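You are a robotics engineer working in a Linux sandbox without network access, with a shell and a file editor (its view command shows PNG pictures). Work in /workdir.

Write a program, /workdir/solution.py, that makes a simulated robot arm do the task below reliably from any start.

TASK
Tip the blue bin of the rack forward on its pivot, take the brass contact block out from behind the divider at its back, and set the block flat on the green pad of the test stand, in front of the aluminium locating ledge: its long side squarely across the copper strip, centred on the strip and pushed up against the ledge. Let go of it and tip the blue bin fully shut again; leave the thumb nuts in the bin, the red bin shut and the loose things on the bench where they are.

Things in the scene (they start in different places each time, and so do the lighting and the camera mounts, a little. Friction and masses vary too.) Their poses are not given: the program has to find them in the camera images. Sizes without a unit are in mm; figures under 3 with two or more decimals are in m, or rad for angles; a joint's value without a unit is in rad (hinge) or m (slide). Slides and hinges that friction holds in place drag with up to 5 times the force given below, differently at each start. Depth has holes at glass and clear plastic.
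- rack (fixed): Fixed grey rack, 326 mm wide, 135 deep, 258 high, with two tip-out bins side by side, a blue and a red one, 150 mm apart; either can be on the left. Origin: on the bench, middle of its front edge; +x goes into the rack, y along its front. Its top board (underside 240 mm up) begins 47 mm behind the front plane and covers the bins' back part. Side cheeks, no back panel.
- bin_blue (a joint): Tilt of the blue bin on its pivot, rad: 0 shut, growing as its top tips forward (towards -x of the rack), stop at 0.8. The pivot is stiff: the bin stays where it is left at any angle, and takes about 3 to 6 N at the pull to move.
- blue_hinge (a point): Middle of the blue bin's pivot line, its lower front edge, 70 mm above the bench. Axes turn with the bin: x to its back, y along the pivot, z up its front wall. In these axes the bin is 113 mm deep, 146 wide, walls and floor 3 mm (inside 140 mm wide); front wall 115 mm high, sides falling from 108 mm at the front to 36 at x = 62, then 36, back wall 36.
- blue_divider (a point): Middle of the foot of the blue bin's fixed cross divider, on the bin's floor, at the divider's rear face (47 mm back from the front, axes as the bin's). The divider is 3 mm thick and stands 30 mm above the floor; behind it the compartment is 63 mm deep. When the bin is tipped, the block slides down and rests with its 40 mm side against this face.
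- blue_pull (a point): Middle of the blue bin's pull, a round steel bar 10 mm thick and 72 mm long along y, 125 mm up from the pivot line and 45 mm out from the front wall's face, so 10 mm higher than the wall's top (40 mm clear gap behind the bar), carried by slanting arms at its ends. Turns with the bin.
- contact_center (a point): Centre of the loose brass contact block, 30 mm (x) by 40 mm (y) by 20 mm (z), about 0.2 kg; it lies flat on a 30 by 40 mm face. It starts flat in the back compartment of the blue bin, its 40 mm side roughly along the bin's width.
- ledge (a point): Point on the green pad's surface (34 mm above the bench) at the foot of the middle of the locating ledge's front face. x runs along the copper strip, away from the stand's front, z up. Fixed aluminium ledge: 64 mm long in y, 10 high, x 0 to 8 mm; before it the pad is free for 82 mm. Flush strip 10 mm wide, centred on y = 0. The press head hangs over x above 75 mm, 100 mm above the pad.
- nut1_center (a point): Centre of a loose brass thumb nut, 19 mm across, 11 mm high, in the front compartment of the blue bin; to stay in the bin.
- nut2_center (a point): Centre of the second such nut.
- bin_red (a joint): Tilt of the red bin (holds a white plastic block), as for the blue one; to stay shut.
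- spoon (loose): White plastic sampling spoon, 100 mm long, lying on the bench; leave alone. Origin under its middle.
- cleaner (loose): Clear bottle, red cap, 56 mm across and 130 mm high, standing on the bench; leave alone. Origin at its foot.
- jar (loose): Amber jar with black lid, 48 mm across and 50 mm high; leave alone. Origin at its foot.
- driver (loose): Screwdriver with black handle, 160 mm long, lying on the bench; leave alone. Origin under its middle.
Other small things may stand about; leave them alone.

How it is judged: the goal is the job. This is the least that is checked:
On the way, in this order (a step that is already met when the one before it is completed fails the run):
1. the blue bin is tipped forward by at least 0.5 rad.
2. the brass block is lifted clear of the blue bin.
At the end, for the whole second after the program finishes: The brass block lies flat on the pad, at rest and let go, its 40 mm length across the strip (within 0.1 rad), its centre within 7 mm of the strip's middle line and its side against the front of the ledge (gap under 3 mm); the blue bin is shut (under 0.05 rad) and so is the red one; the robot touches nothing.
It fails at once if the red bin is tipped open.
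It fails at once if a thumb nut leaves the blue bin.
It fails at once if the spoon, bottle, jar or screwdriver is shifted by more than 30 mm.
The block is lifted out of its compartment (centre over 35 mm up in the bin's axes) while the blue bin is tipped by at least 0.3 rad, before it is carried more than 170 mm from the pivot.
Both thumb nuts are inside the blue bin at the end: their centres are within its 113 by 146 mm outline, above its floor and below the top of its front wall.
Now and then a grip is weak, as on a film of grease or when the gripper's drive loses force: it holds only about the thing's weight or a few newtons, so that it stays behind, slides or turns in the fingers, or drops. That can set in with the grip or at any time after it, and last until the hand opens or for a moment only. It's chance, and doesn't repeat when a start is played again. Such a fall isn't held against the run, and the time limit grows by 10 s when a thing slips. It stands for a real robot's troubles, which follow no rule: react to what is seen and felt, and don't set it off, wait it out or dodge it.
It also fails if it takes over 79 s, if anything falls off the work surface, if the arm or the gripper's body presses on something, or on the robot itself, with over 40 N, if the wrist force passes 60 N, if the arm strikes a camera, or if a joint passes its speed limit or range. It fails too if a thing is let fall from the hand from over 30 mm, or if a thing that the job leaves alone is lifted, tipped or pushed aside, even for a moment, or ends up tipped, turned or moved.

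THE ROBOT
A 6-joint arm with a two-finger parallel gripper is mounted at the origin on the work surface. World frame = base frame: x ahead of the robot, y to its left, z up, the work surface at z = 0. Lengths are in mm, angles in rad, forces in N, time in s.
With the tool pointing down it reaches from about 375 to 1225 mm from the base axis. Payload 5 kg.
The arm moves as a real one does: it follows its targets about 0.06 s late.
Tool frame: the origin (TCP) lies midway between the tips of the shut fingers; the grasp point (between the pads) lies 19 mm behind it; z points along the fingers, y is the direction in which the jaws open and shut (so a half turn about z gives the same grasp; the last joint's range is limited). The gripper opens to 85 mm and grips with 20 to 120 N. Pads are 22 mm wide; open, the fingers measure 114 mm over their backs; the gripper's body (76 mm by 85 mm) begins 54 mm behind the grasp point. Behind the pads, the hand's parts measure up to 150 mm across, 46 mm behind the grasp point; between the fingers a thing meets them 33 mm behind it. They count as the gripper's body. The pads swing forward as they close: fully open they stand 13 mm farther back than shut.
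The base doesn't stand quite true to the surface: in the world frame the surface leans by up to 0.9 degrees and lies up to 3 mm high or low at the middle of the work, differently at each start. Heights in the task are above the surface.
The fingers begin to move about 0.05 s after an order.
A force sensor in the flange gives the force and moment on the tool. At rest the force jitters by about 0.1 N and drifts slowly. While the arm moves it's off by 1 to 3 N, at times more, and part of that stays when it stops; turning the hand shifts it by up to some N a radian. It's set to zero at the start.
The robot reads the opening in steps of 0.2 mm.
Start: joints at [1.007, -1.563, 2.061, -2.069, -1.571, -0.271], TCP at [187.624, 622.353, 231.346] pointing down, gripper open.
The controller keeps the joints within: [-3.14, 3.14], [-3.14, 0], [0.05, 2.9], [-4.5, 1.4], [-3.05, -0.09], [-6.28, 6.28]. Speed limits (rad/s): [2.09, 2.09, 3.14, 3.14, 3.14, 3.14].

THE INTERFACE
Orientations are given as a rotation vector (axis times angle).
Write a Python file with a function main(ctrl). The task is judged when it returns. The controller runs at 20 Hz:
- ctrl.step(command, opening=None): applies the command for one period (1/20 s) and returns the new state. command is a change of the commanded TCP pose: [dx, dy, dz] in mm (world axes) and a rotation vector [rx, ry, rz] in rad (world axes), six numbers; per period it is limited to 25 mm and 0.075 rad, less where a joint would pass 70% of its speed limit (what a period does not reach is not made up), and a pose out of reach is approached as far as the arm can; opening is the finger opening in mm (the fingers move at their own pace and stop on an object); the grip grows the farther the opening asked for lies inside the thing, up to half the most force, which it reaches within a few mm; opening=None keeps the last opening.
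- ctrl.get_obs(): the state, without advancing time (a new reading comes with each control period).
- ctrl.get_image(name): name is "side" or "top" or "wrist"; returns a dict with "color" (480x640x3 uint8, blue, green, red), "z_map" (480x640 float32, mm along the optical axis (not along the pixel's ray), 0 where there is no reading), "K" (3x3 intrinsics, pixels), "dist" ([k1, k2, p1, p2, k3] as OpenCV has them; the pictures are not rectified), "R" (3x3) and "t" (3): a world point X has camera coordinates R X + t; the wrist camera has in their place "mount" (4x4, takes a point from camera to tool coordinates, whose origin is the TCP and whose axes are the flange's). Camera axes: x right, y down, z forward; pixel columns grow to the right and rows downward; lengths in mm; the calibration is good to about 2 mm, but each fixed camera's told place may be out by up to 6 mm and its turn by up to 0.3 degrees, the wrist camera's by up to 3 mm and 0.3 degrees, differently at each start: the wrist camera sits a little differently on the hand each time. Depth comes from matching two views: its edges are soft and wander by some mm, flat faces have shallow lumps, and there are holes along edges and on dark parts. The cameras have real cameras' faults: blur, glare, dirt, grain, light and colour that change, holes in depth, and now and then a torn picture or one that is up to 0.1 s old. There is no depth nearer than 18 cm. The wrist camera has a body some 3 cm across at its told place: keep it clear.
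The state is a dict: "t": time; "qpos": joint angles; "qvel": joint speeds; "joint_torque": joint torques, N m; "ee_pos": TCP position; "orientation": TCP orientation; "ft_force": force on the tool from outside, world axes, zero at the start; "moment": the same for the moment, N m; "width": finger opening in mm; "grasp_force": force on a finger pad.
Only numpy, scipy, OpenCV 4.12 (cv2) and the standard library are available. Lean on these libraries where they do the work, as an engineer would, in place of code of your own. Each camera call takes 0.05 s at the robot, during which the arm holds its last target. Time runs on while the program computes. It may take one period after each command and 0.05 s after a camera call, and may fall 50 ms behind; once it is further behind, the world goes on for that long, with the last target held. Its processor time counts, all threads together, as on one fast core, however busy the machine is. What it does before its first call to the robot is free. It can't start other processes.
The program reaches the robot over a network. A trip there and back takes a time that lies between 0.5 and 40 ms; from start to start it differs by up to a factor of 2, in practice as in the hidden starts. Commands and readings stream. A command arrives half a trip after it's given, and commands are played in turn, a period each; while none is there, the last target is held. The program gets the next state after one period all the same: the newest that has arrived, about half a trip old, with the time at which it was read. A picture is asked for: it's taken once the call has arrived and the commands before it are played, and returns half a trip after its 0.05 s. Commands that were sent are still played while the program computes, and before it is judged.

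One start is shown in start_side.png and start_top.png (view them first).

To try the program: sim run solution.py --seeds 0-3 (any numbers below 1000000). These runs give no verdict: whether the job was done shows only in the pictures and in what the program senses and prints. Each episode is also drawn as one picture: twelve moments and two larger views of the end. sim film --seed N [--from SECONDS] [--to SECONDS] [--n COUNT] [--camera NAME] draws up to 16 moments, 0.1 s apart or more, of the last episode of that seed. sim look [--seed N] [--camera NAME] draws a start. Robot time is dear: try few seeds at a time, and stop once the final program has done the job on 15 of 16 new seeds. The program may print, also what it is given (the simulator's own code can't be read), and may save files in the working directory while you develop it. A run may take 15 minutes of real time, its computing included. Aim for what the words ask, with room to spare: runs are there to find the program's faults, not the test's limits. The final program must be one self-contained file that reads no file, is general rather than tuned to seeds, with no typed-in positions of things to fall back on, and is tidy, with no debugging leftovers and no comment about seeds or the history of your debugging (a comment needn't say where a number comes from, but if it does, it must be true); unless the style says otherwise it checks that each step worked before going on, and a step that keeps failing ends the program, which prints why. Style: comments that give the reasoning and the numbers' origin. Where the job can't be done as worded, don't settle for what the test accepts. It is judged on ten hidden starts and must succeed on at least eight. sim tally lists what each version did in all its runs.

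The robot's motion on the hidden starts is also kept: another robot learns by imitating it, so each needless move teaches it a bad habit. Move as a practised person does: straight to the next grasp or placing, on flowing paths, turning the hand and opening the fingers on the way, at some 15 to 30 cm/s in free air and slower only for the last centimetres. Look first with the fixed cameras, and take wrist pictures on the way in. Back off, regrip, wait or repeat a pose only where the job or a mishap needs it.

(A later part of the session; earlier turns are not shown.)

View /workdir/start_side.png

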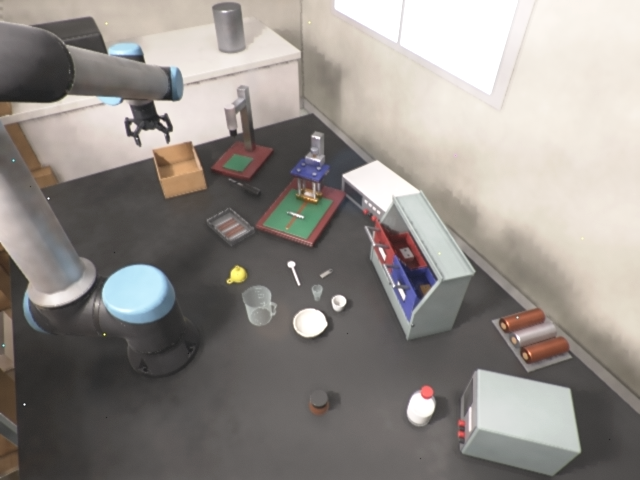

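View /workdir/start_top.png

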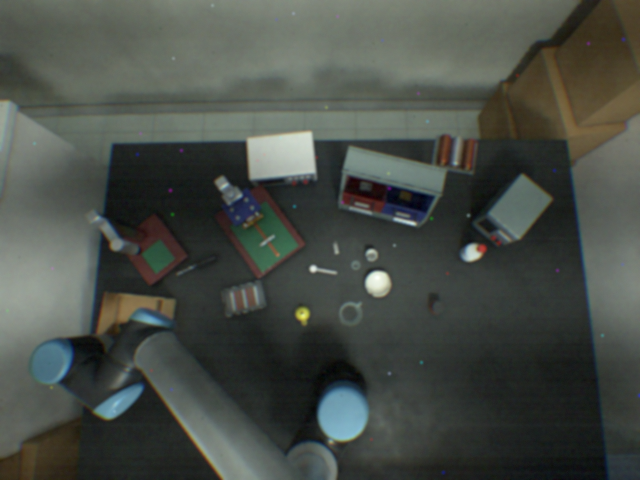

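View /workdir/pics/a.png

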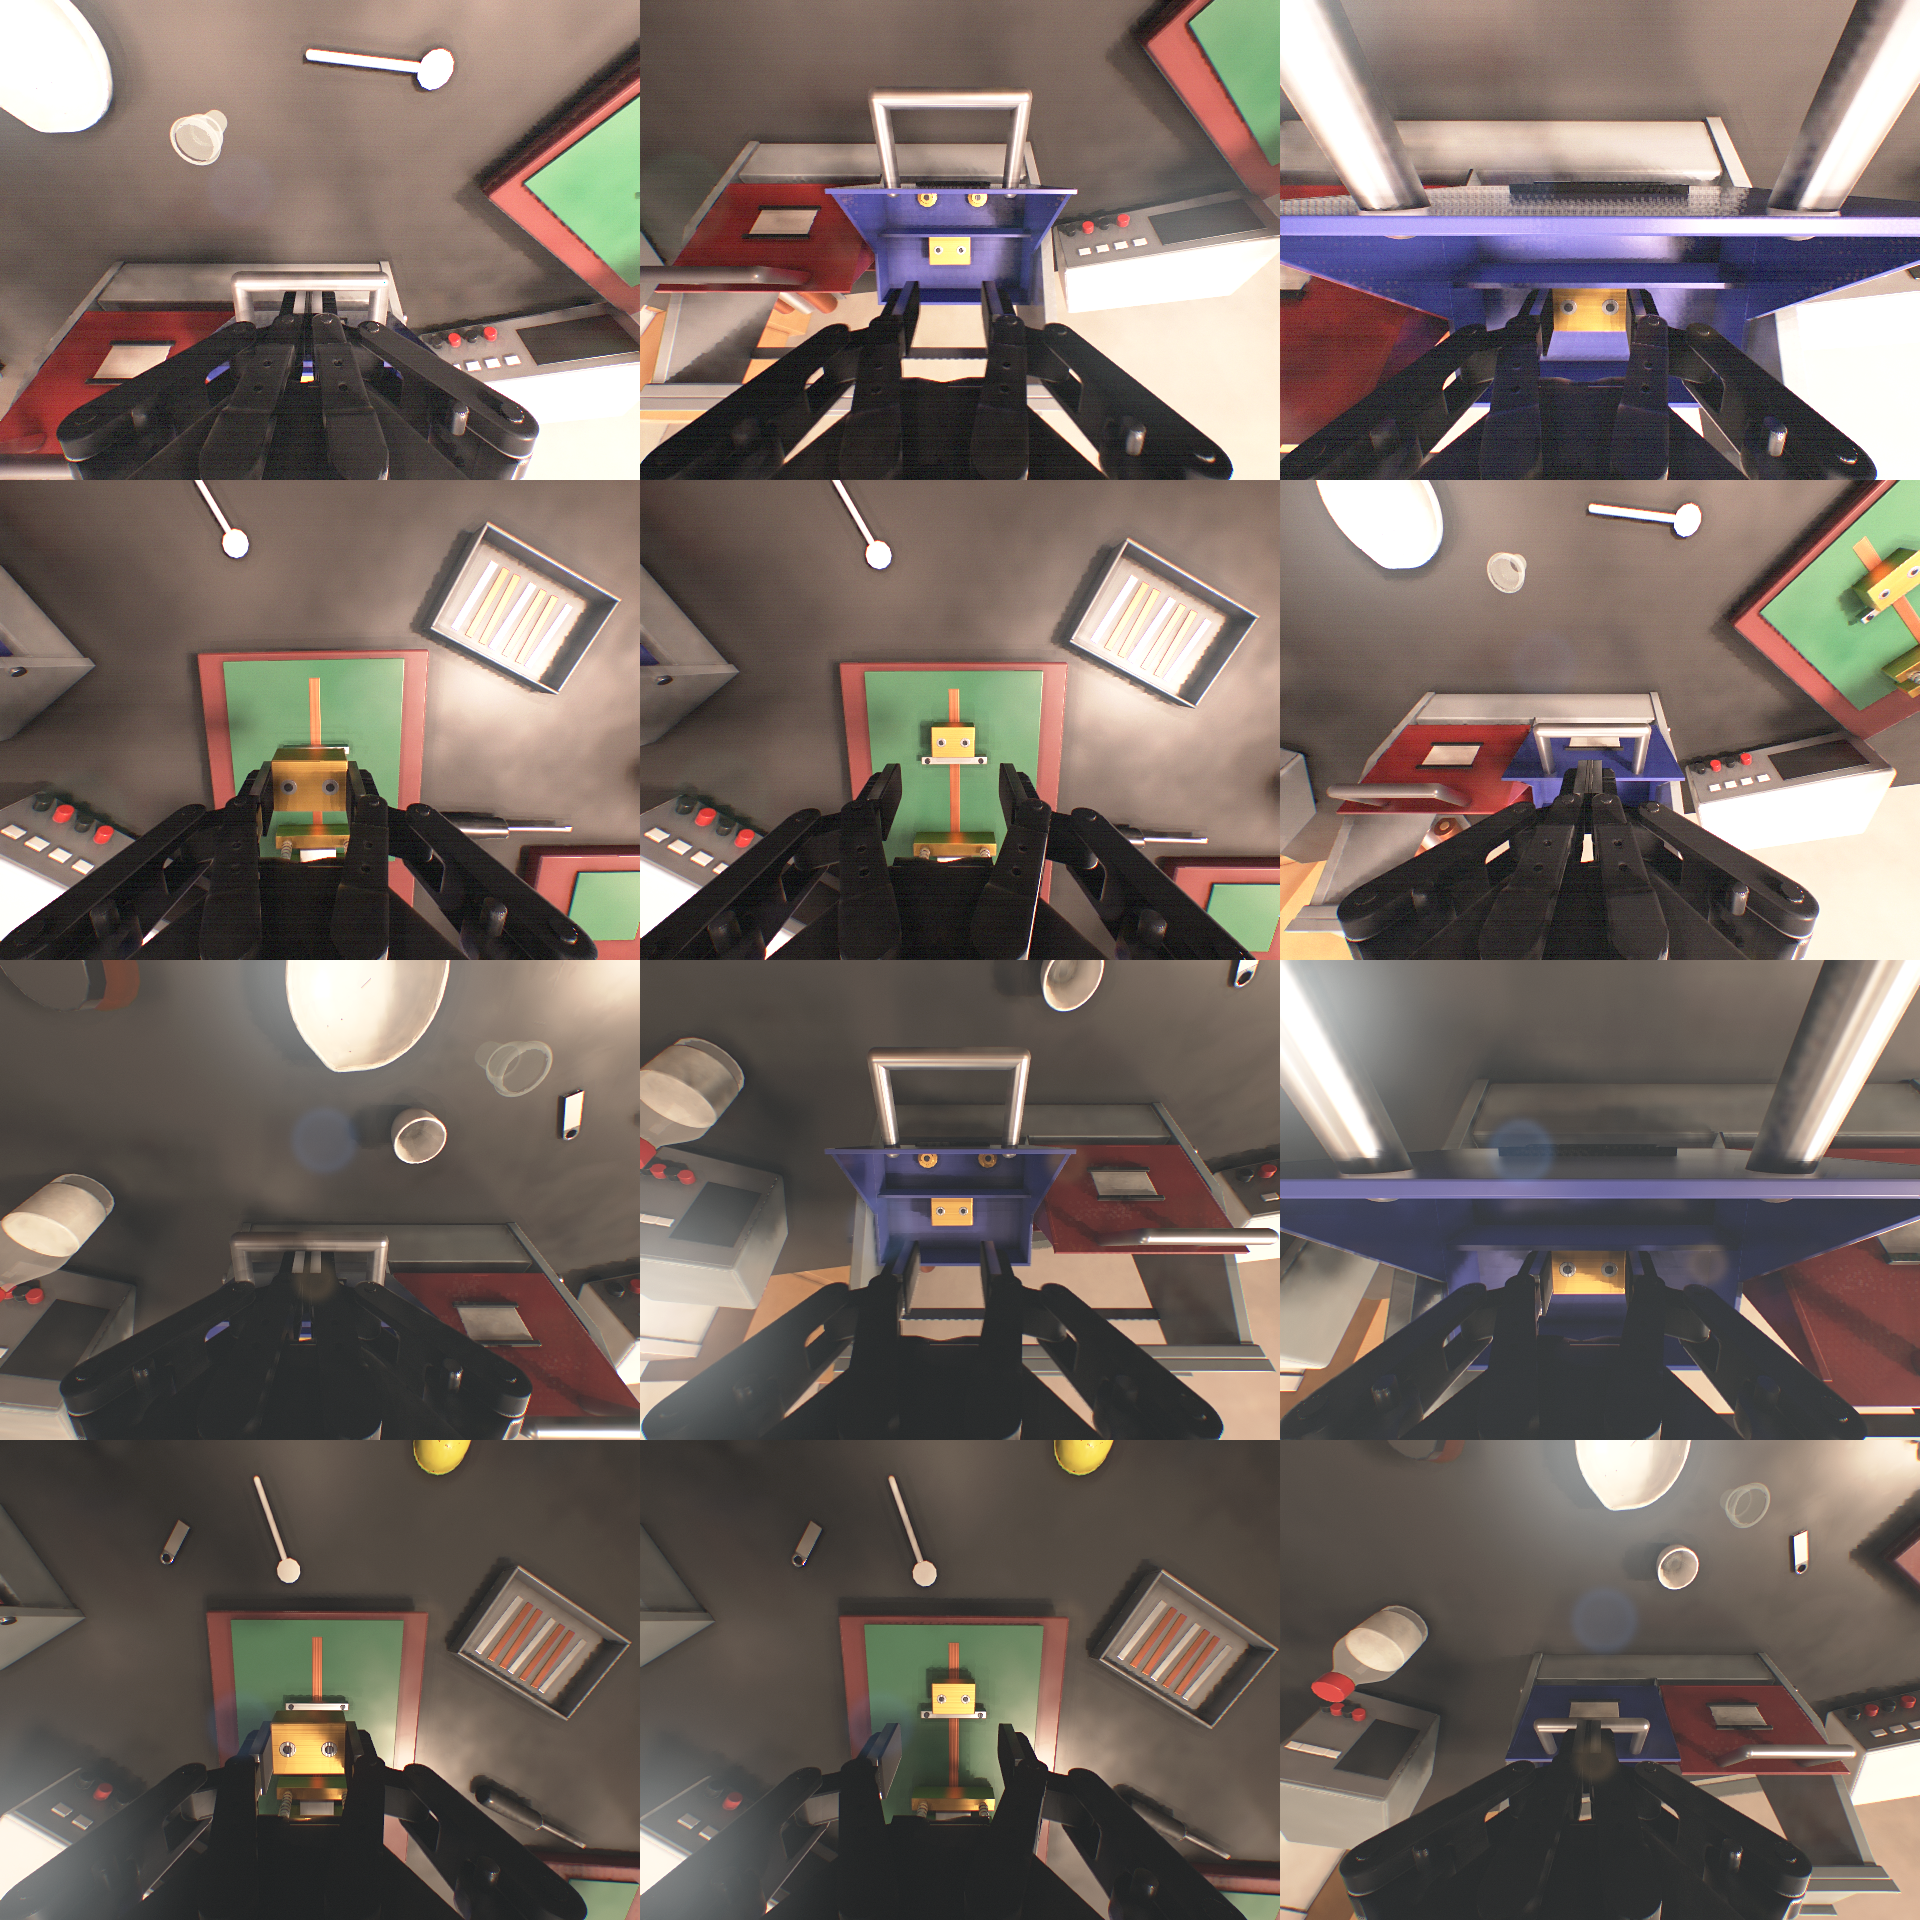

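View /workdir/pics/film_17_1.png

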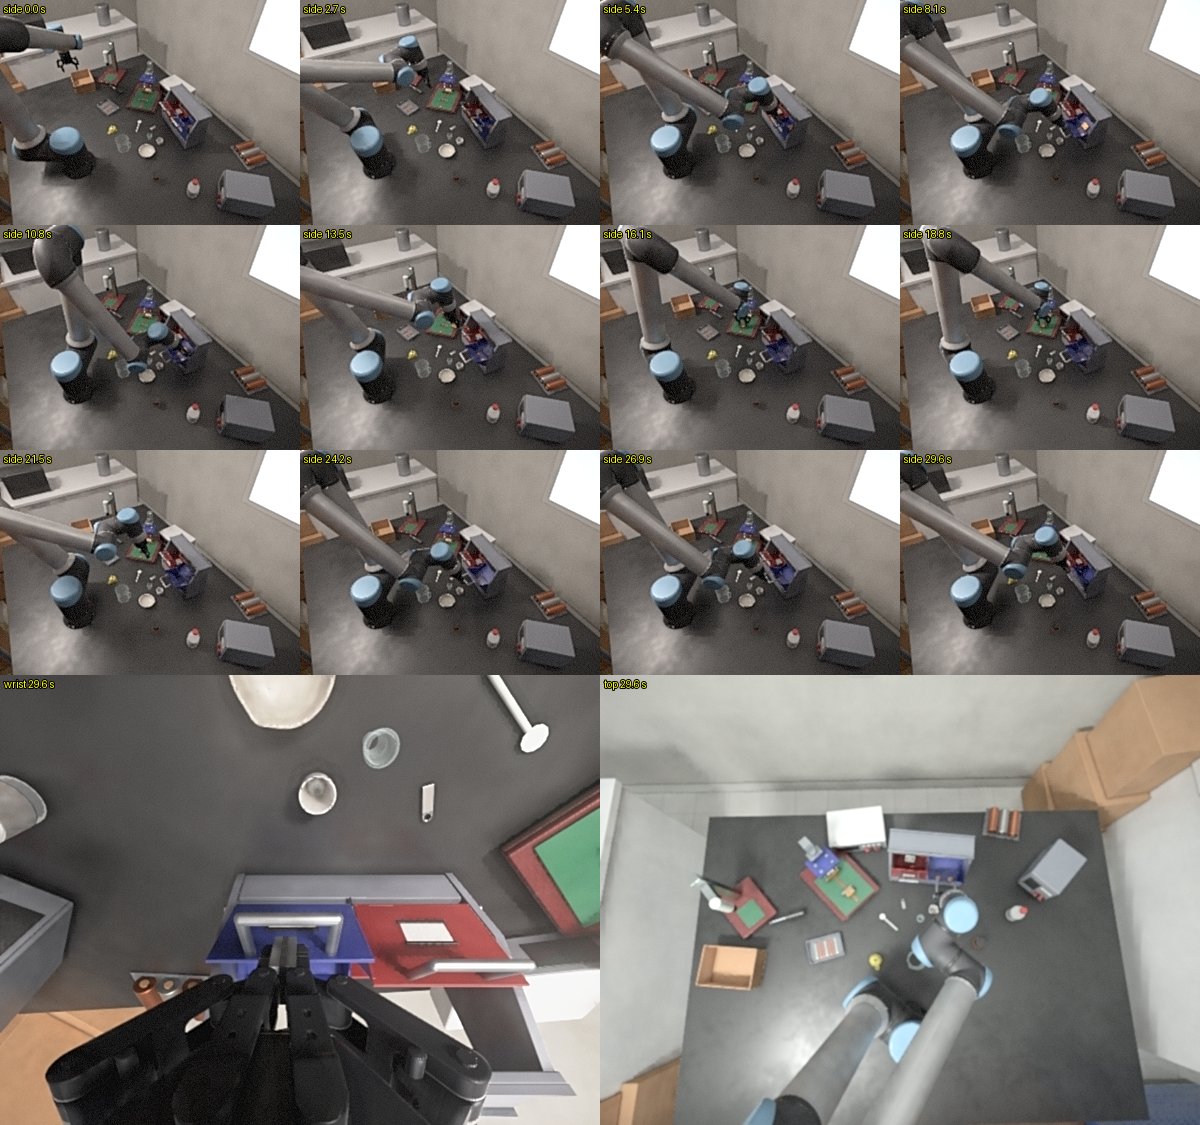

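```bash
cd /workdir; cat > solution.py <<'E'
"""Tip the blue bin open, move the brass block to the test stand's ledge, shut the bin.

Units are mm, rad, N and s. Poses are 4x4 matrices in the world frame.
"""
from functools import cached_property, lru_cache

import cv2
import numpy as np
from numpy.linalg import inv, norm
from scipy.spatial.transform import Rotation

cv2.setNumThreads(1)

DT = 0.05
ACCEL = 700.0
LEVER = 220.0
FAST = 280.0

PULL = (-45.0, 0.0, 125.0)
TIPPED = 0.74
LEAN = 0.08
GAPE = 16.0
TIP_HEIGHT = 2.5


class Failure(Exception):
    """A step did not work."""


class Slip(Failure):
    """The grip has lost its hold on the block."""


# ---------------------------------------------------------------- geometry

def rigid(origin, rotation):
    T = np.eye(4)
    T[:3, :3], T[:3, 3] = rotation.as_matrix(), origin
    return T


def frame(origin=(0, 0, 0), yaw=0.0, tilt=0.0):
    """A frame turned by yaw about z, its z axis then tipped towards -x by tilt."""
    return rigid(origin, Rotation.from_euler("ZY", [yaw, -tilt]))


def hand(origin, yaw=0.0, tilt=0.0):
    """The tool pointing down such a frame's z axis: jaws along y, camera on the -x side."""
    return frame(origin, yaw, tilt) @ np.diag([-1.0, 1.0, -1.0, 1.0])


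def apply(T, points):
    return np.asarray(points, float) @ T[:3, :3].T + T[:3, 3]


def turn_of(T):
    return Rotation.from_matrix(T[:3, :3]).as_rotvec()


def inside(P, x, y, z):
    low, high = np.transpose([x, y, z])
    return ((P > low) & (P < high)).all(-1)


def outline(x, y, z):
    corners = [(x[0], y[0], z), (x[1], y[0], z), (x[1], y[1], z), (x[0], y[1], z)]
    return list(zip(corners, corners[1:] + corners[:1]))


# ------------------------------------------------------------------ vision

@lru_cache
def pixel_rays(K, dist):
    v, u = np.mgrid[0:480, 0:640].astype(np.float32)
    rays = cv2.undistortPoints(np.dstack([u, v]).reshape(-1, 1, 2), np.reshape(K, (3, 3)), np.array(dist))
    return np.dstack([rays.reshape(480, 640, 2), np.ones((480, 640), np.float32)])


class View:
    """One picture and the pose of the camera that took it."""

    def __init__(self, image, pose=None):
        self.color, self.depth = image["color"], image["z_map"]
        self.K, self.dist = np.asarray(image["K"], float), np.asarray(image["dist"], float)
        self.pose = inv(rigid(image["t"], Rotation.from_matrix(image["R"]))) if pose is None else pose

    def cloud(self, F, stride=1):
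        """Each pixel's point in frame F, NaN where there is no depth."""
        z = self.depth[::stride, ::stride]
        rays = pixel_rays(tuple(self.K.flat), tuple(self.dist.flat))[::stride, ::stride]
        return cv2.transform(rays * np.where(z > 0, z, np.nan)[..., None], (inv(F) @ self.pose)[:3])

    def project(self, F, points):
        P = apply(inv(self.pose) @ F, points)
        uv = cv2.projectPoints(P.reshape(-1, 3), np.zeros(3), np.zeros(3), self.K, self.dist)[0]
        return uv.reshape(*P.shape[:-1], 2)

    @cached_property
    def tone(self):
        """Smoothed log colour, in which an edge is as strong in dim light as in bright."""
        return cv2.GaussianBlur(cv2.log(self.color.astype(np.float32) + 40), (0, 0), 0.8)


def fit_edges(view, F, edges, **spans):
    """Move frame F so that a model's edges lie on the picture's; returns it and a score."""
    edges = np.asarray(edges, float)
    pixels = norm(np.diff(view.project(F, edges), axis=1), axis=2)[:, 0]
    counts = np.clip(pixels / 2.5, 3, 24).astype(int)
    points = np.vstack([np.linspace(a, b, n + 2)[1:-1] for (a, b), n in zip(edges, counts)])
    ahead = points + 0.01 * np.repeat(edges[:, 1] - edges[:, 0], counts, axis=0)
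    axes = np.eye(6)[[("x", "y", "z", "roll", "pitch", "yaw").index(name) for name in spans]]
    basis = axes * np.array(list(spans.values()))[:, None]

    def moved(d):
        return F @ rigid(d[:3], Rotation.from_rotvec(d[3:]))

    for _ in range(2):
        uv = view.project(F, points)
        along = view.project(F, ahead) - uv
        normal = along[:, ::-1] * [1, -1] / norm(along, axis=1, keepdims=True)
        shifts = np.array([((view.project(moved(0.01 * d), points) - uv) * normal).sum(1) * 100 for d in basis])
        halves = np.maximum(np.abs(shifts).max(1) / 1.5, 4).astype(int)
        grid = np.stack(np.meshgrid(*[np.linspace(-1, 1, 2 * n + 1) for n in halves]), -1).reshape(-1, len(basis))
        reach = int(np.abs(shifts).sum(0).max()) + 8
        at = (uv[:, None] + np.arange(-reach, reach + 0.1, 0.25)[:, None] * normal[:, None]).astype(np.float32)
        profiles = cv2.remap(view.tone, at[..., 0], at[..., 1], cv2.INTER_LINEAR, borderMode=cv2.BORDER_REPLICATE)
        slope = np.gradient(profiles, 0.25, axis=1)
        slope = norm(np.vstack([cv2.blur(s, (3, 5)) for s in np.split(slope, np.cumsum(counts)[:-1])]), axis=2)
        strength = slope / (slope + 0.07)
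        scores = strength[np.arange(len(points)), np.rint((grid @ shifts + reach) * 4).astype(int)].mean(1)
        F = moved(grid[scores.argmax()] @ basis)
        basis = basis / halves[:, None]
    return F, scores.max() - np.median(strength)


def fit_plane(P, axis, tolerances, name):
    """The small move that brings a frame's plane `axis` = 0 onto the bulk of the points P."""
    if len(P) < 100:
        raise Failure(f"too little depth on {name}")
    others = [(axis + 1) % 3, (axis + 2) % 3]
    A, c = np.c_[P[:, others], np.ones(len(P))], np.array([0, 0, np.median(P[:, axis])])
    for tolerance in tolerances:
        keep = np.abs(A @ c - P[:, axis]) < tolerance
        c = np.linalg.lstsq(A[keep], P[keep, axis], rcond=None)[0]
    turn = np.zeros(3)
    turn[others] = c[1], -c[0]
    return rigid(c[2] * np.eye(3)[axis], Rotation.from_rotvec(turn))


def rectangles(P, mask, size, least):
    """(misfit, frame, pixels) for each patch of mask, seen as a rectangle of that size in x and y."""
    mask = cv2.morphologyEx(mask.astype(np.uint8), cv2.MORPH_OPEN, np.ones((3, 3)))
    _, labels, stats, _ = cv2.connectedComponentsWithStats(mask)
    for k in np.flatnonzero(stats[1:, cv2.CC_STAT_AREA] > least) + 1:
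        patch = labels == k
        centre, (a, b), angle = cv2.minAreaRect(P[patch][:, :2].astype(np.float32))
        if (a > b) != (size[0] > size[1]):
            a, b, angle = b, a, angle + 90
        yaw = np.radians((angle + 90) % 180 - 90)
        yield abs(a - size[0]) + abs(b - size[1]), frame([*centre, 0], yaw), patch


def survey(view):
    """Rough poses of the blue bin's hinge and of the ledge, from the top camera."""
    P = view.cloud(np.eye(4), 4)
    bench = fit_plane(P[(np.abs(P[..., 2]) < 25) & (norm(P[..., :2], axis=2) < 900)], 2, (12, 6, 4, 3), "the bench")
    P = view.cloud(bench)
    in_reach = np.hypot(P[..., 0], P[..., 1]) < 1225

    def slab(low, high, size, name):
        found = rectangles(P, in_reach & (P[..., 2] > low) & (P[..., 2] < high), size, 500)
        misfit, F, _ = min(found, key=lambda r: r[0], default=(np.inf, None, None))
        if misfit > 45:
            raise Failure(f"the top camera does not show {name}")
        return bench @ F @ frame(yaw=0 if F[:2, 0] @ F[:2, 3] > 0 else np.pi)

    rack = slab(238, 265, (96, 322), "the rack") @ frame([-94, 0, 0])
    ledge = slab(20, 42, (303, 225), "the test stand") @ frame([-61, 0, 34])
    Q = view.cloud(rack, 2)

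    def blueness(y):
        c = view.color[::2, ::2][inside(Q, (-20, 100), (y - 60, y + 60), (65, 185))].astype(float)
        return np.median((c[:, 0] - c[:, 2]) / (c.sum(1) + 10))

    return rack @ frame([0, max((-75, 75), key=blueness), 70]), ledge


def locate_camera(image):
    """The wrist camera's mount, shifted so that the open pads appear where they are."""
    edges = []
    for side in (-1, 1):
        face, back = side * 42.7, side * 49.7
        edges += [((11, back, -16), (11, back, -48)), ((11, face, -13), (11, back, -13)),
                  ((8, face, -13), (-8, face, -13)), ((-11, face, -16), (-11, face, -38))]
    mount = np.asarray(image["mount"], float)
    F, score = fit_edges(View(image, mount), np.eye(4), edges, x=5, y=5)
    return inv(F) @ mount if score > 0.15 else mount


def front_wall(view, hinge):
    P = view.cloud(hinge, 2)
    return fit_plane(P[inside(P, (-20, 20), (-55, 55), (15, 95))], 0, (5, 2, 1), "the bin's front")


def locate_hinge(view, hinge):
    foot = hinge @ frame([0, 0, -70])
    P = view.cloud(foot, 4)
    hinge = foot @ fit_plane(P[inside(P, (-250, -30), (-300, 300), (-20, 20))], 2, (6, 3, 1.5), "the bench") @ frame([0, 0, 70])
    hinge = hinge @ front_wall(view, hinge)
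    edges = [((0, -73, 0), (0, 73, 0))]
    for side in (-1, 1):
        edges += [((0, side * 73, 5), (0, side * 73, 110)), ((3, side * 73, 115), (3, side * 20, 115))]
    hinge, score = fit_edges(view, hinge, edges, y=28, z=6)
    if score < 0.2:
        raise Failure("the blue bin's front is not where it was expected")
    return hinge


def bin_tilt(view, hinge, expected):
    """The open bin's tilt, from the outlines of its pull and of its front wall's top."""
    F = hinge @ frame(tilt=expected)
    across = np.cross(PULL - apply(inv(F), view.pose[:3, 3]), [0, 1, 0])
    lines = [PULL + 5 * side * across / norm(across) for side in (-1, 1)] + [np.array([x, 0, 115]) for x in (0, 3)]
    F, score = fit_edges(view, F, [(p - [0, 28, 0], p + [0, 28, 0]) for p in lines], pitch=0.08)
    if score < 0.15:
        raise Failure("the blue bin is not tipped as far as it was pulled")
    return -turn_of(inv(hinge) @ F)[1]


def locate_ledge(view, ledge):
    P = view.cloud(ledge, 2)
    ledge = ledge @ fit_plane(P[inside(P, (-65, 30), (-65, 65), (-18, 18))], 2, (4, 2, 1), "the pad")
    edges = outline((0, 8), (-32, 32), 10) + [((-82, -80, 0), (-82, 80, 0))]
    for side in (-1, 1):
        edges += [((-64, side * 5, 0), (-4, side * 5, 0)), ((-80, side * 85, 0), (0, side * 85, 0))]
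    ledge, score = fit_edges(view, ledge, edges, x=22, y=22, yaw=0.05)
    if score < 0.25:
        raise Failure("the ledge is not where it was expected")
    return ledge


def locate_block(view, F, x, y):
    P = view.cloud(F)
    found = rectangles(P, inside(P, x, y, (16, 24)), (29, 39), 300)
    misfit, B, patch = min(found, key=lambda r: r[0], default=(np.inf, None, None))
    if misfit > 12:
        raise Failure("the block is not seen")
    B = F @ B @ frame([0, 0, np.median(P[patch][:, 2]) - 20])
    B, score = fit_edges(view, B, outline((-15, 15), (-20, 20), 20), x=4, y=4, yaw=0.12)
    return B


# ------------------------------------------------------------------ motion

def plan(start, legs):
    """Poses, one per period, along legs of (pose, speed[, radius of the corner at its end])."""
    turned = Rotation.from_matrix(start[:3, :3])
    knots = np.array([np.r_[T[:3, 3], LEVER * turn_of(T @ inv(start))] for T in [start] + [leg[0] for leg in legs]])
    lengths = np.maximum(norm(np.diff(knots, axis=0), axis=1), 1e-6)
    heads = np.diff(knots, axis=0) / lengths[:, None]
    path, limits = [knots[:1]], [[0.0]]
    for i, (_, speed, *corner) in enumerate(legs):
        here, knot = path[-1][-1], knots[i + 1]
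        radius = min(corner[0], norm(knot - here), lengths[i + 1] / 2) if corner and i + 1 < len(legs) else 0.0
        end = knot - radius * heads[i]
        path.append(np.linspace(here, end, int(2 * norm(end - here)) + 3)[1:])
        limits.append(np.full(len(path[-1]), speed))
        if radius > 0:
            u = np.linspace(0, 1, int(4 * radius) + 3)[1:, None]
            path.append((1 - u) ** 2 * end + 2 * u * (1 - u) * knot + u ** 2 * (knot + radius * heads[i + 1]))
            bend = norm(heads[i + 1] - heads[i]) + 1e-6
            limits.append(np.minimum(speed + (legs[i + 1][1] - speed) * u[:, 0], np.sqrt(2 * radius * ACCEL / bend)))
    path, v2 = np.vstack(path), np.concatenate(limits) ** 2
    steps = norm(np.diff(path, axis=0), axis=1)
    gain = 2 * ACCEL * np.r_[0, np.cumsum(steps)]
    v2[-1] = 0
    v2 = np.minimum.accumulate(v2 - gain) + gain
    v2 = np.minimum.accumulate((v2 + gain)[::-1])[::-1] - gain
    v = np.sqrt(np.maximum(v2, 0))
    t = np.r_[0, np.cumsum(2 * steps / np.maximum(v[1:] + v[:-1], 1.0))]
    ticks = np.linspace(0, t[-1], int(t[-1] / DT) + 2)[1:]
    samples = np.column_stack([np.interp(ticks, t, column) for column in path.T])
    return (rigid(x[:3], Rotation.from_rotvec(x[3:] / LEVER) * turned) for x in samples)


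class Robot:
    def __init__(self, ctrl):
        self.ctrl = ctrl
        self.obs = ctrl.get_obs()
        self.target = self.pose
        self.mount = locate_camera(ctrl.get_image("wrist"))
        self.held = None

    @property
    def pose(self):
        return rigid(self.obs["ee_pos"], Rotation.from_rotvec(self.obs["orientation"]))

    @property
    def force(self):
        return np.asarray(self.obs["ft_force"])

    def step(self, T, opening=None):
        self.obs = self.ctrl.step(np.r_[T[:3, 3] - self.target[:3, 3], turn_of(T @ inv(self.target))], opening)
        self.target = T
        if self.held and self.obs["width"] < self.held - 5:
            self.held = None
            raise Slip("the block has left the fingers")

    def hold(self, periods, opening=None):
        for _ in range(periods):
            self.step(self.target, opening)

    def move(self, *legs, opening=None, limit=25.0):
        """Follow the legs; True if they were ended early by a force change over the limit."""
        zero = self.force
        for T in plan(self.target, legs):
            self.step(T, opening)
            if norm(self.force - zero) > limit:
                self.step(self.pose)
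                return True
        return False

    def go(self, *legs, **options):
        if self.move(*legs, **options):
            raise Failure("the hand met something on its way")

    def look(self, find, *args):
        self.hold(3)
        for last in (False, False, True):
            image = self.ctrl.get_image("wrist")
            self.obs = self.ctrl.get_obs()
            try:
                return find(View(image, self.pose @ self.mount), *args)
            except Failure:
                if last:
                    raise
                self.hold(1)


# --------------------------------------------------------------------- job

class Job:
    def __init__(self, ctrl):
        self.hinge, self.ledge = survey(View(ctrl.get_image("top")))
        self.robot = Robot(ctrl)
        self.tilt = 0.0

    @property
    def bin(self):
        return self.hinge @ frame(tilt=self.tilt)

    def at_pull(self, tilt, side, depth):
        return self.hinge @ hand(apply(frame(tilt=tilt), PULL), tilt=0.15 + 0.4 * tilt) @ frame([-16 * side, 0, depth])

    def open_bin(self):
        r = self.robot
        r.go((self.hinge @ hand([-45, 0, 168], tilt=0.35), FAST), opening=0)
        self.hinge = r.look(locate_hinge, self.hinge)
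        r.go((self.at_pull(-0.04, 1, -12), 160, 10), (self.at_pull(-0.04, 1, 11), 100), limit=12)
        r.go(*[(self.at_pull(t, 1, 12 + 11 * t), 60 if t < 0.02 else 130, 20) for t in np.linspace(0.01, TIPPED, 9)], limit=48)
        self.tilt = TIPPED

    def find_in_bin(self, view):
        self.tilt = bin_tilt(view, self.hinge, self.tilt)
        return locate_block(view, self.bin @ frame([0, 0, 3]), (48, 109), (-68, 68))

    def take(self):
        r = self.robot
        r.go((self.at_pull(TIPPED - 0.03, 1, 12), 100, 5), (self.at_pull(TIPPED - 0.03, 1, -22), 160, 15),
             (self.bin @ hand([10, 0, 145], tilt=-0.18), 200, 25), (self.bin @ hand([62, 0, 122], tilt=-LEAN), 200), limit=45)
        block = r.look(self.find_in_bin)
        print("tilt", self.tilt, "block", apply(inv(self.bin), block[:3, 3]), turn_of(inv(self.bin) @ block))
        r.go((block @ hand([0, 0, 55], tilt=-LEAN), 200, 20), (block @ hand([0, 0, 25], tilt=-LEAN), 120, 5),
             (block @ hand([0, 0, TIP_HEIGHT], tilt=-LEAN), 60), opening=40 + GAPE, limit=10)
        r.hold(5, 25)
        r.held = r.obs["width"]
        r.go((block @ hand([0, 0, 30], tilt=-LEAN), 120, 10), (block @ hand([0, 0, 125], tilt=-LEAN), FAST, 50),
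             (self.hinge @ hand([-115, 50, 160], tilt=0.55), FAST, 120), (self.ledge @ hand([-32, -8, 112], tilt=0.25), FAST), limit=30)

    def place(self):
        r = self.robot
        self.ledge = r.look(locate_ledge, self.ledge)

        def at(x, z):
            return self.ledge @ hand([x - 15, 0, z + TIP_HEIGHT], tilt=-LEAN)

        r.go((at(-5, 25), 220, 15), (at(-4, 3), 70), limit=12)
        print("touch", r.move((at(-4, -3), 10), limit=3), apply(inv(self.ledge), r.pose[:3, 3]))
        z = apply(inv(self.ledge), r.pose[:3, 3])[2] - TIP_HEIGHT + 0.4
        r.go((at(-3.5, z), 12))
        r.hold(1)
        print("push", r.move((at(4, z), 10), limit=4), apply(inv(self.ledge), r.pose[:3, 3]))
        r.held = None
        r.hold(4, 40 + GAPE)
        r.go((at(-1, 35), 150, 15), (self.ledge @ hand([-35, -15, 100], tilt=0.1), FAST))
        block = r.look(locate_block, self.ledge, (-80, 40), (-80, 80))
        print("placed", apply(inv(self.ledge), block[:3, 3]), turn_of(inv(self.ledge) @ block))

    def shut_bin(self):
        r = self.robot
        start = self.tilt + 0.05

        def at(t):
            return self.at_pull(t, -1, 10 + 19 * t)

        r.go((self.hinge @ hand([-175, 70, 100], tilt=0.4), FAST, 80), (self.at_pull(start, -1, -25), FAST, 15), (at(start), 110), opening=0, limit=25)
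        r.go(*[(at(t), 60 if t > start - 0.1 else 130, 20) for t in np.linspace(start - 0.07, 0.025, 9)], limit=48)
        print("shut", r.move((at(-0.015), 10), limit=7))
        r.go((self.at_pull(0.05, -1, 8), 100, 5), (self.hinge @ hand([-70, 0, 160], tilt=0.3), 200), limit=48)
        self.tilt = -turn_of(r.look(front_wall, self.hinge))[1]
        print("end tilt", self.tilt)


def main(ctrl):
    try:
        job = Job(ctrl)
        job.open_bin()
        job.take()
        job.place()
        job.shut_bin()
    except Failure as failure:
        print("Stopped:", failure)
E
cat > wrap.py <<'E'

# ---- dev wrapper
import pickle, sys, traceback
np.set_printoptions(suppress=True,precision=3,linewidth=200)
LOG={'tr':[],'im':[],'fits':[]}
_fe=fit_edges
def fit_edges(view,F,edges,**sp):
    r=_fe(view,F,edges,**sp); LOG['fits'].append((sys._getframe(1).f_code.co_name,len(LOG['im'])-1,view.pose,r[0],edges,r[1])); return r
def _where():
    f=sys._getframe(2); n=[]
    while f:
        if isinstance(f.f_locals.get('self'),Job): n.append(f'{f.f_code.co_name}:{f.f_lineno}')
        f=f.f_back
    return n[0] if n else ''
class Spy:
    def __init__(s,c): s.c=c
    def step(s,cmd,op=None):
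        w=_where()
        if 'HOOK' in globals(): op=HOOK(s,w,op)
        o=s.c.step(cmd,op); LOG['tr'].append((w,o,cmd,op)); return o
    def get_obs(s): return s.c.get_obs()
    def get_image(s,n):
        im=s.c.get_image(n); LOG['im'].append((n,_where(),im,s.c.get_obs())); return im
_main=main
_ji=Job.__init__
def _init(s,c): LOG['job']=s; _ji(s,c)
Job.__init__=_init
def main(ctrl):
    try: _main(Spy(ctrl))
    finally:
        j=LOG.pop('job'); LOG['hinge']=j.hinge; LOG['ledge']=j.ledge; LOG['mount']=j.robot.mount; LOG['tilt']=j.tilt
        key=int(abs([i for i in LOG['im'] if i[0]=='top'][0][2]['t'][0])*1e4)
        print('key',key,'scores',[(f[0][-6:],round(float(f[5]),2)) for f in LOG['fits']])
        g=[(round(o['t'],2),round(o['grasp_force'],1)) for w,o,c,op in LOG['tr'] if 1<o['grasp_force']<45 and o['width']>15]
        if len(g)>1: print('weak',g[:3],g[-1],len(g))
        pickle.dump(LOG,open(f'data/k_{key}.pkl','wb'))
E
cat > run.sh <<'E'
#!/bin/bash
# run.sh seeds [extra]
cat solution.py wrap.py $2 > dev.py; sim run dev.py --seeds $1 > last.txt
awk '/^seed .*: /{s=$2; sub(":","",s)} $1=="key"{system("mv data/k_" $2 ".pkl data/r" s ".pkl")}' last.txt
grep -v -e 'drawn' -e 'printed:' last.txt | sed 's/(forces smoothed.*limit)//'
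E
chmod +x run.sh; ./run.sh 0-5
```

```text
seed 0: ran (20.72 s, 0.05 s of it while the program computed)
  peaks : {'wrist_N': 12.89, 'joint_speed': 0.4}
    tilt 0.7353846153846154 block [61.52  -4.149  2.925] [ 0.     0.    -0.003]
    touch True [-18.563  -0.248   2.69 ]
    push True [-15.334   0.095   2.8  ]
    placed [-14.274  -0.454  -0.135] [0.    0.    0.001]
    shut False
    end tilt 0.015042868868646257
    key 266474 scores [('camera', 0.43), ('_hinge', 0.51), ('n_tilt', 0.19), ('_block', 0.46), ('_ledge', 0.48), ('_block', 0.51)]
seed 1: ran (21.73 s, 0.11 s of it while the program computed)
  peaks : {'wrist_N': 13.78, 'joint_speed': 0.42}
    tilt 0.7369230769230769 block [60.888 -4.507  1.763] [-0.     0.     0.003]
    touch True [-18.857  -0.085   2.879]
    push True [-15.527   0.09    2.97 ]
    placed [-15.259  -0.246  -0.133] [-0.    -0.     0.007]
    shut False
    end tilt -0.0003924235909279409
    key 487729 scores [('camera', 0.57), ('_hinge', 0.41), ('n_tilt', 0.2), ('_block', 0.45), ('_ledge', 0.52), ('_block', 0.48)]
seed 2: ran (22.11 s)
  peaks : {'wrist_N': 13.76, 'joint_speed': 0.43}
    tilt 0.736923076923077 block [61.448 -1.496  2.343] [-0.     0.     0.004]
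    touch True [-18.581  -0.333   2.692]
    push True [-15.801   0.135   2.82 ]
    placed [-14.145   0.391  -0.12 ] [ 0.    -0.    -0.009]
    shut True
    end tilt 0.009422991596307322
    key 142420 scores [('camera', 0.37), ('_hinge', 0.42), ('n_tilt', 0.26), ('_block', 0.53), ('_ledge', 0.48), ('_block', 0.64)]
seed 3: ran (22.38 s, 0.06 s of it while the program computed)
  peaks : {'wrist_N': 16.08, 'joint_speed': 0.45}
    tilt 0.7430769230769233 block [61.351  6.008  2.433] [0.    0.    0.007]
    touch True [-18.603  -0.269   2.644]
    push True [-15.047   0.124   2.745]
    placed [-13.744  -0.536  -0.311] [-0.     0.     0.001]
    shut True
    end tilt 0.015184320202676219
    key 384700 scores [('camera', 0.52), ('_hinge', 0.44), ('n_tilt', 0.25), ('_block', 0.48), ('_ledge', 0.51), ('_block', 0.54)]
seed 4: ran (22.17 s, 0.1 s of it while the program computed)
  peaks : {'wrist_N': 16.32, 'joint_speed': 0.39}
    tilt 0.7292307692307692 block [61.478 11.251  2.788] [-0.    -0.    -0.001]
    touch True [-18.725  -0.238   2.547]
    push True [-16.069   0.12    2.622]
    placed [-14.242  -0.064  -0.337] [ 0. -0.  0.]
    shut False
    end tilt 0.007338055204541792
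    key 378938 scores [('camera', 0.48), ('_hinge', 0.48), ('n_tilt', 0.28), ('_block', 0.42), ('_ledge', 0.48), ('_block', 0.43)]
seed 5: ran (20.62 s, 0.05 s of it while the program computed)
  peaks : {'wrist_N': 12.09, 'joint_speed': 0.37}
    tilt 0.7307692307692306 block [61.083 10.737  2.976] [-0.    -0.    -0.002]
    touch True [-18.739  -0.139   2.489]
    push True [-16.417   0.136   2.554]
    placed [-14.304   0.151  -0.298] [-0.   -0.    0.01]
    shut False
    end tilt 0.015641232647667206
    key 328654 scores [('camera', 0.5), ('_hinge', 0.51), ('n_tilt', 0.16), ('_block', 0.47), ('_ledge', 0.43), ('_block', 0.48)]
6 run
```

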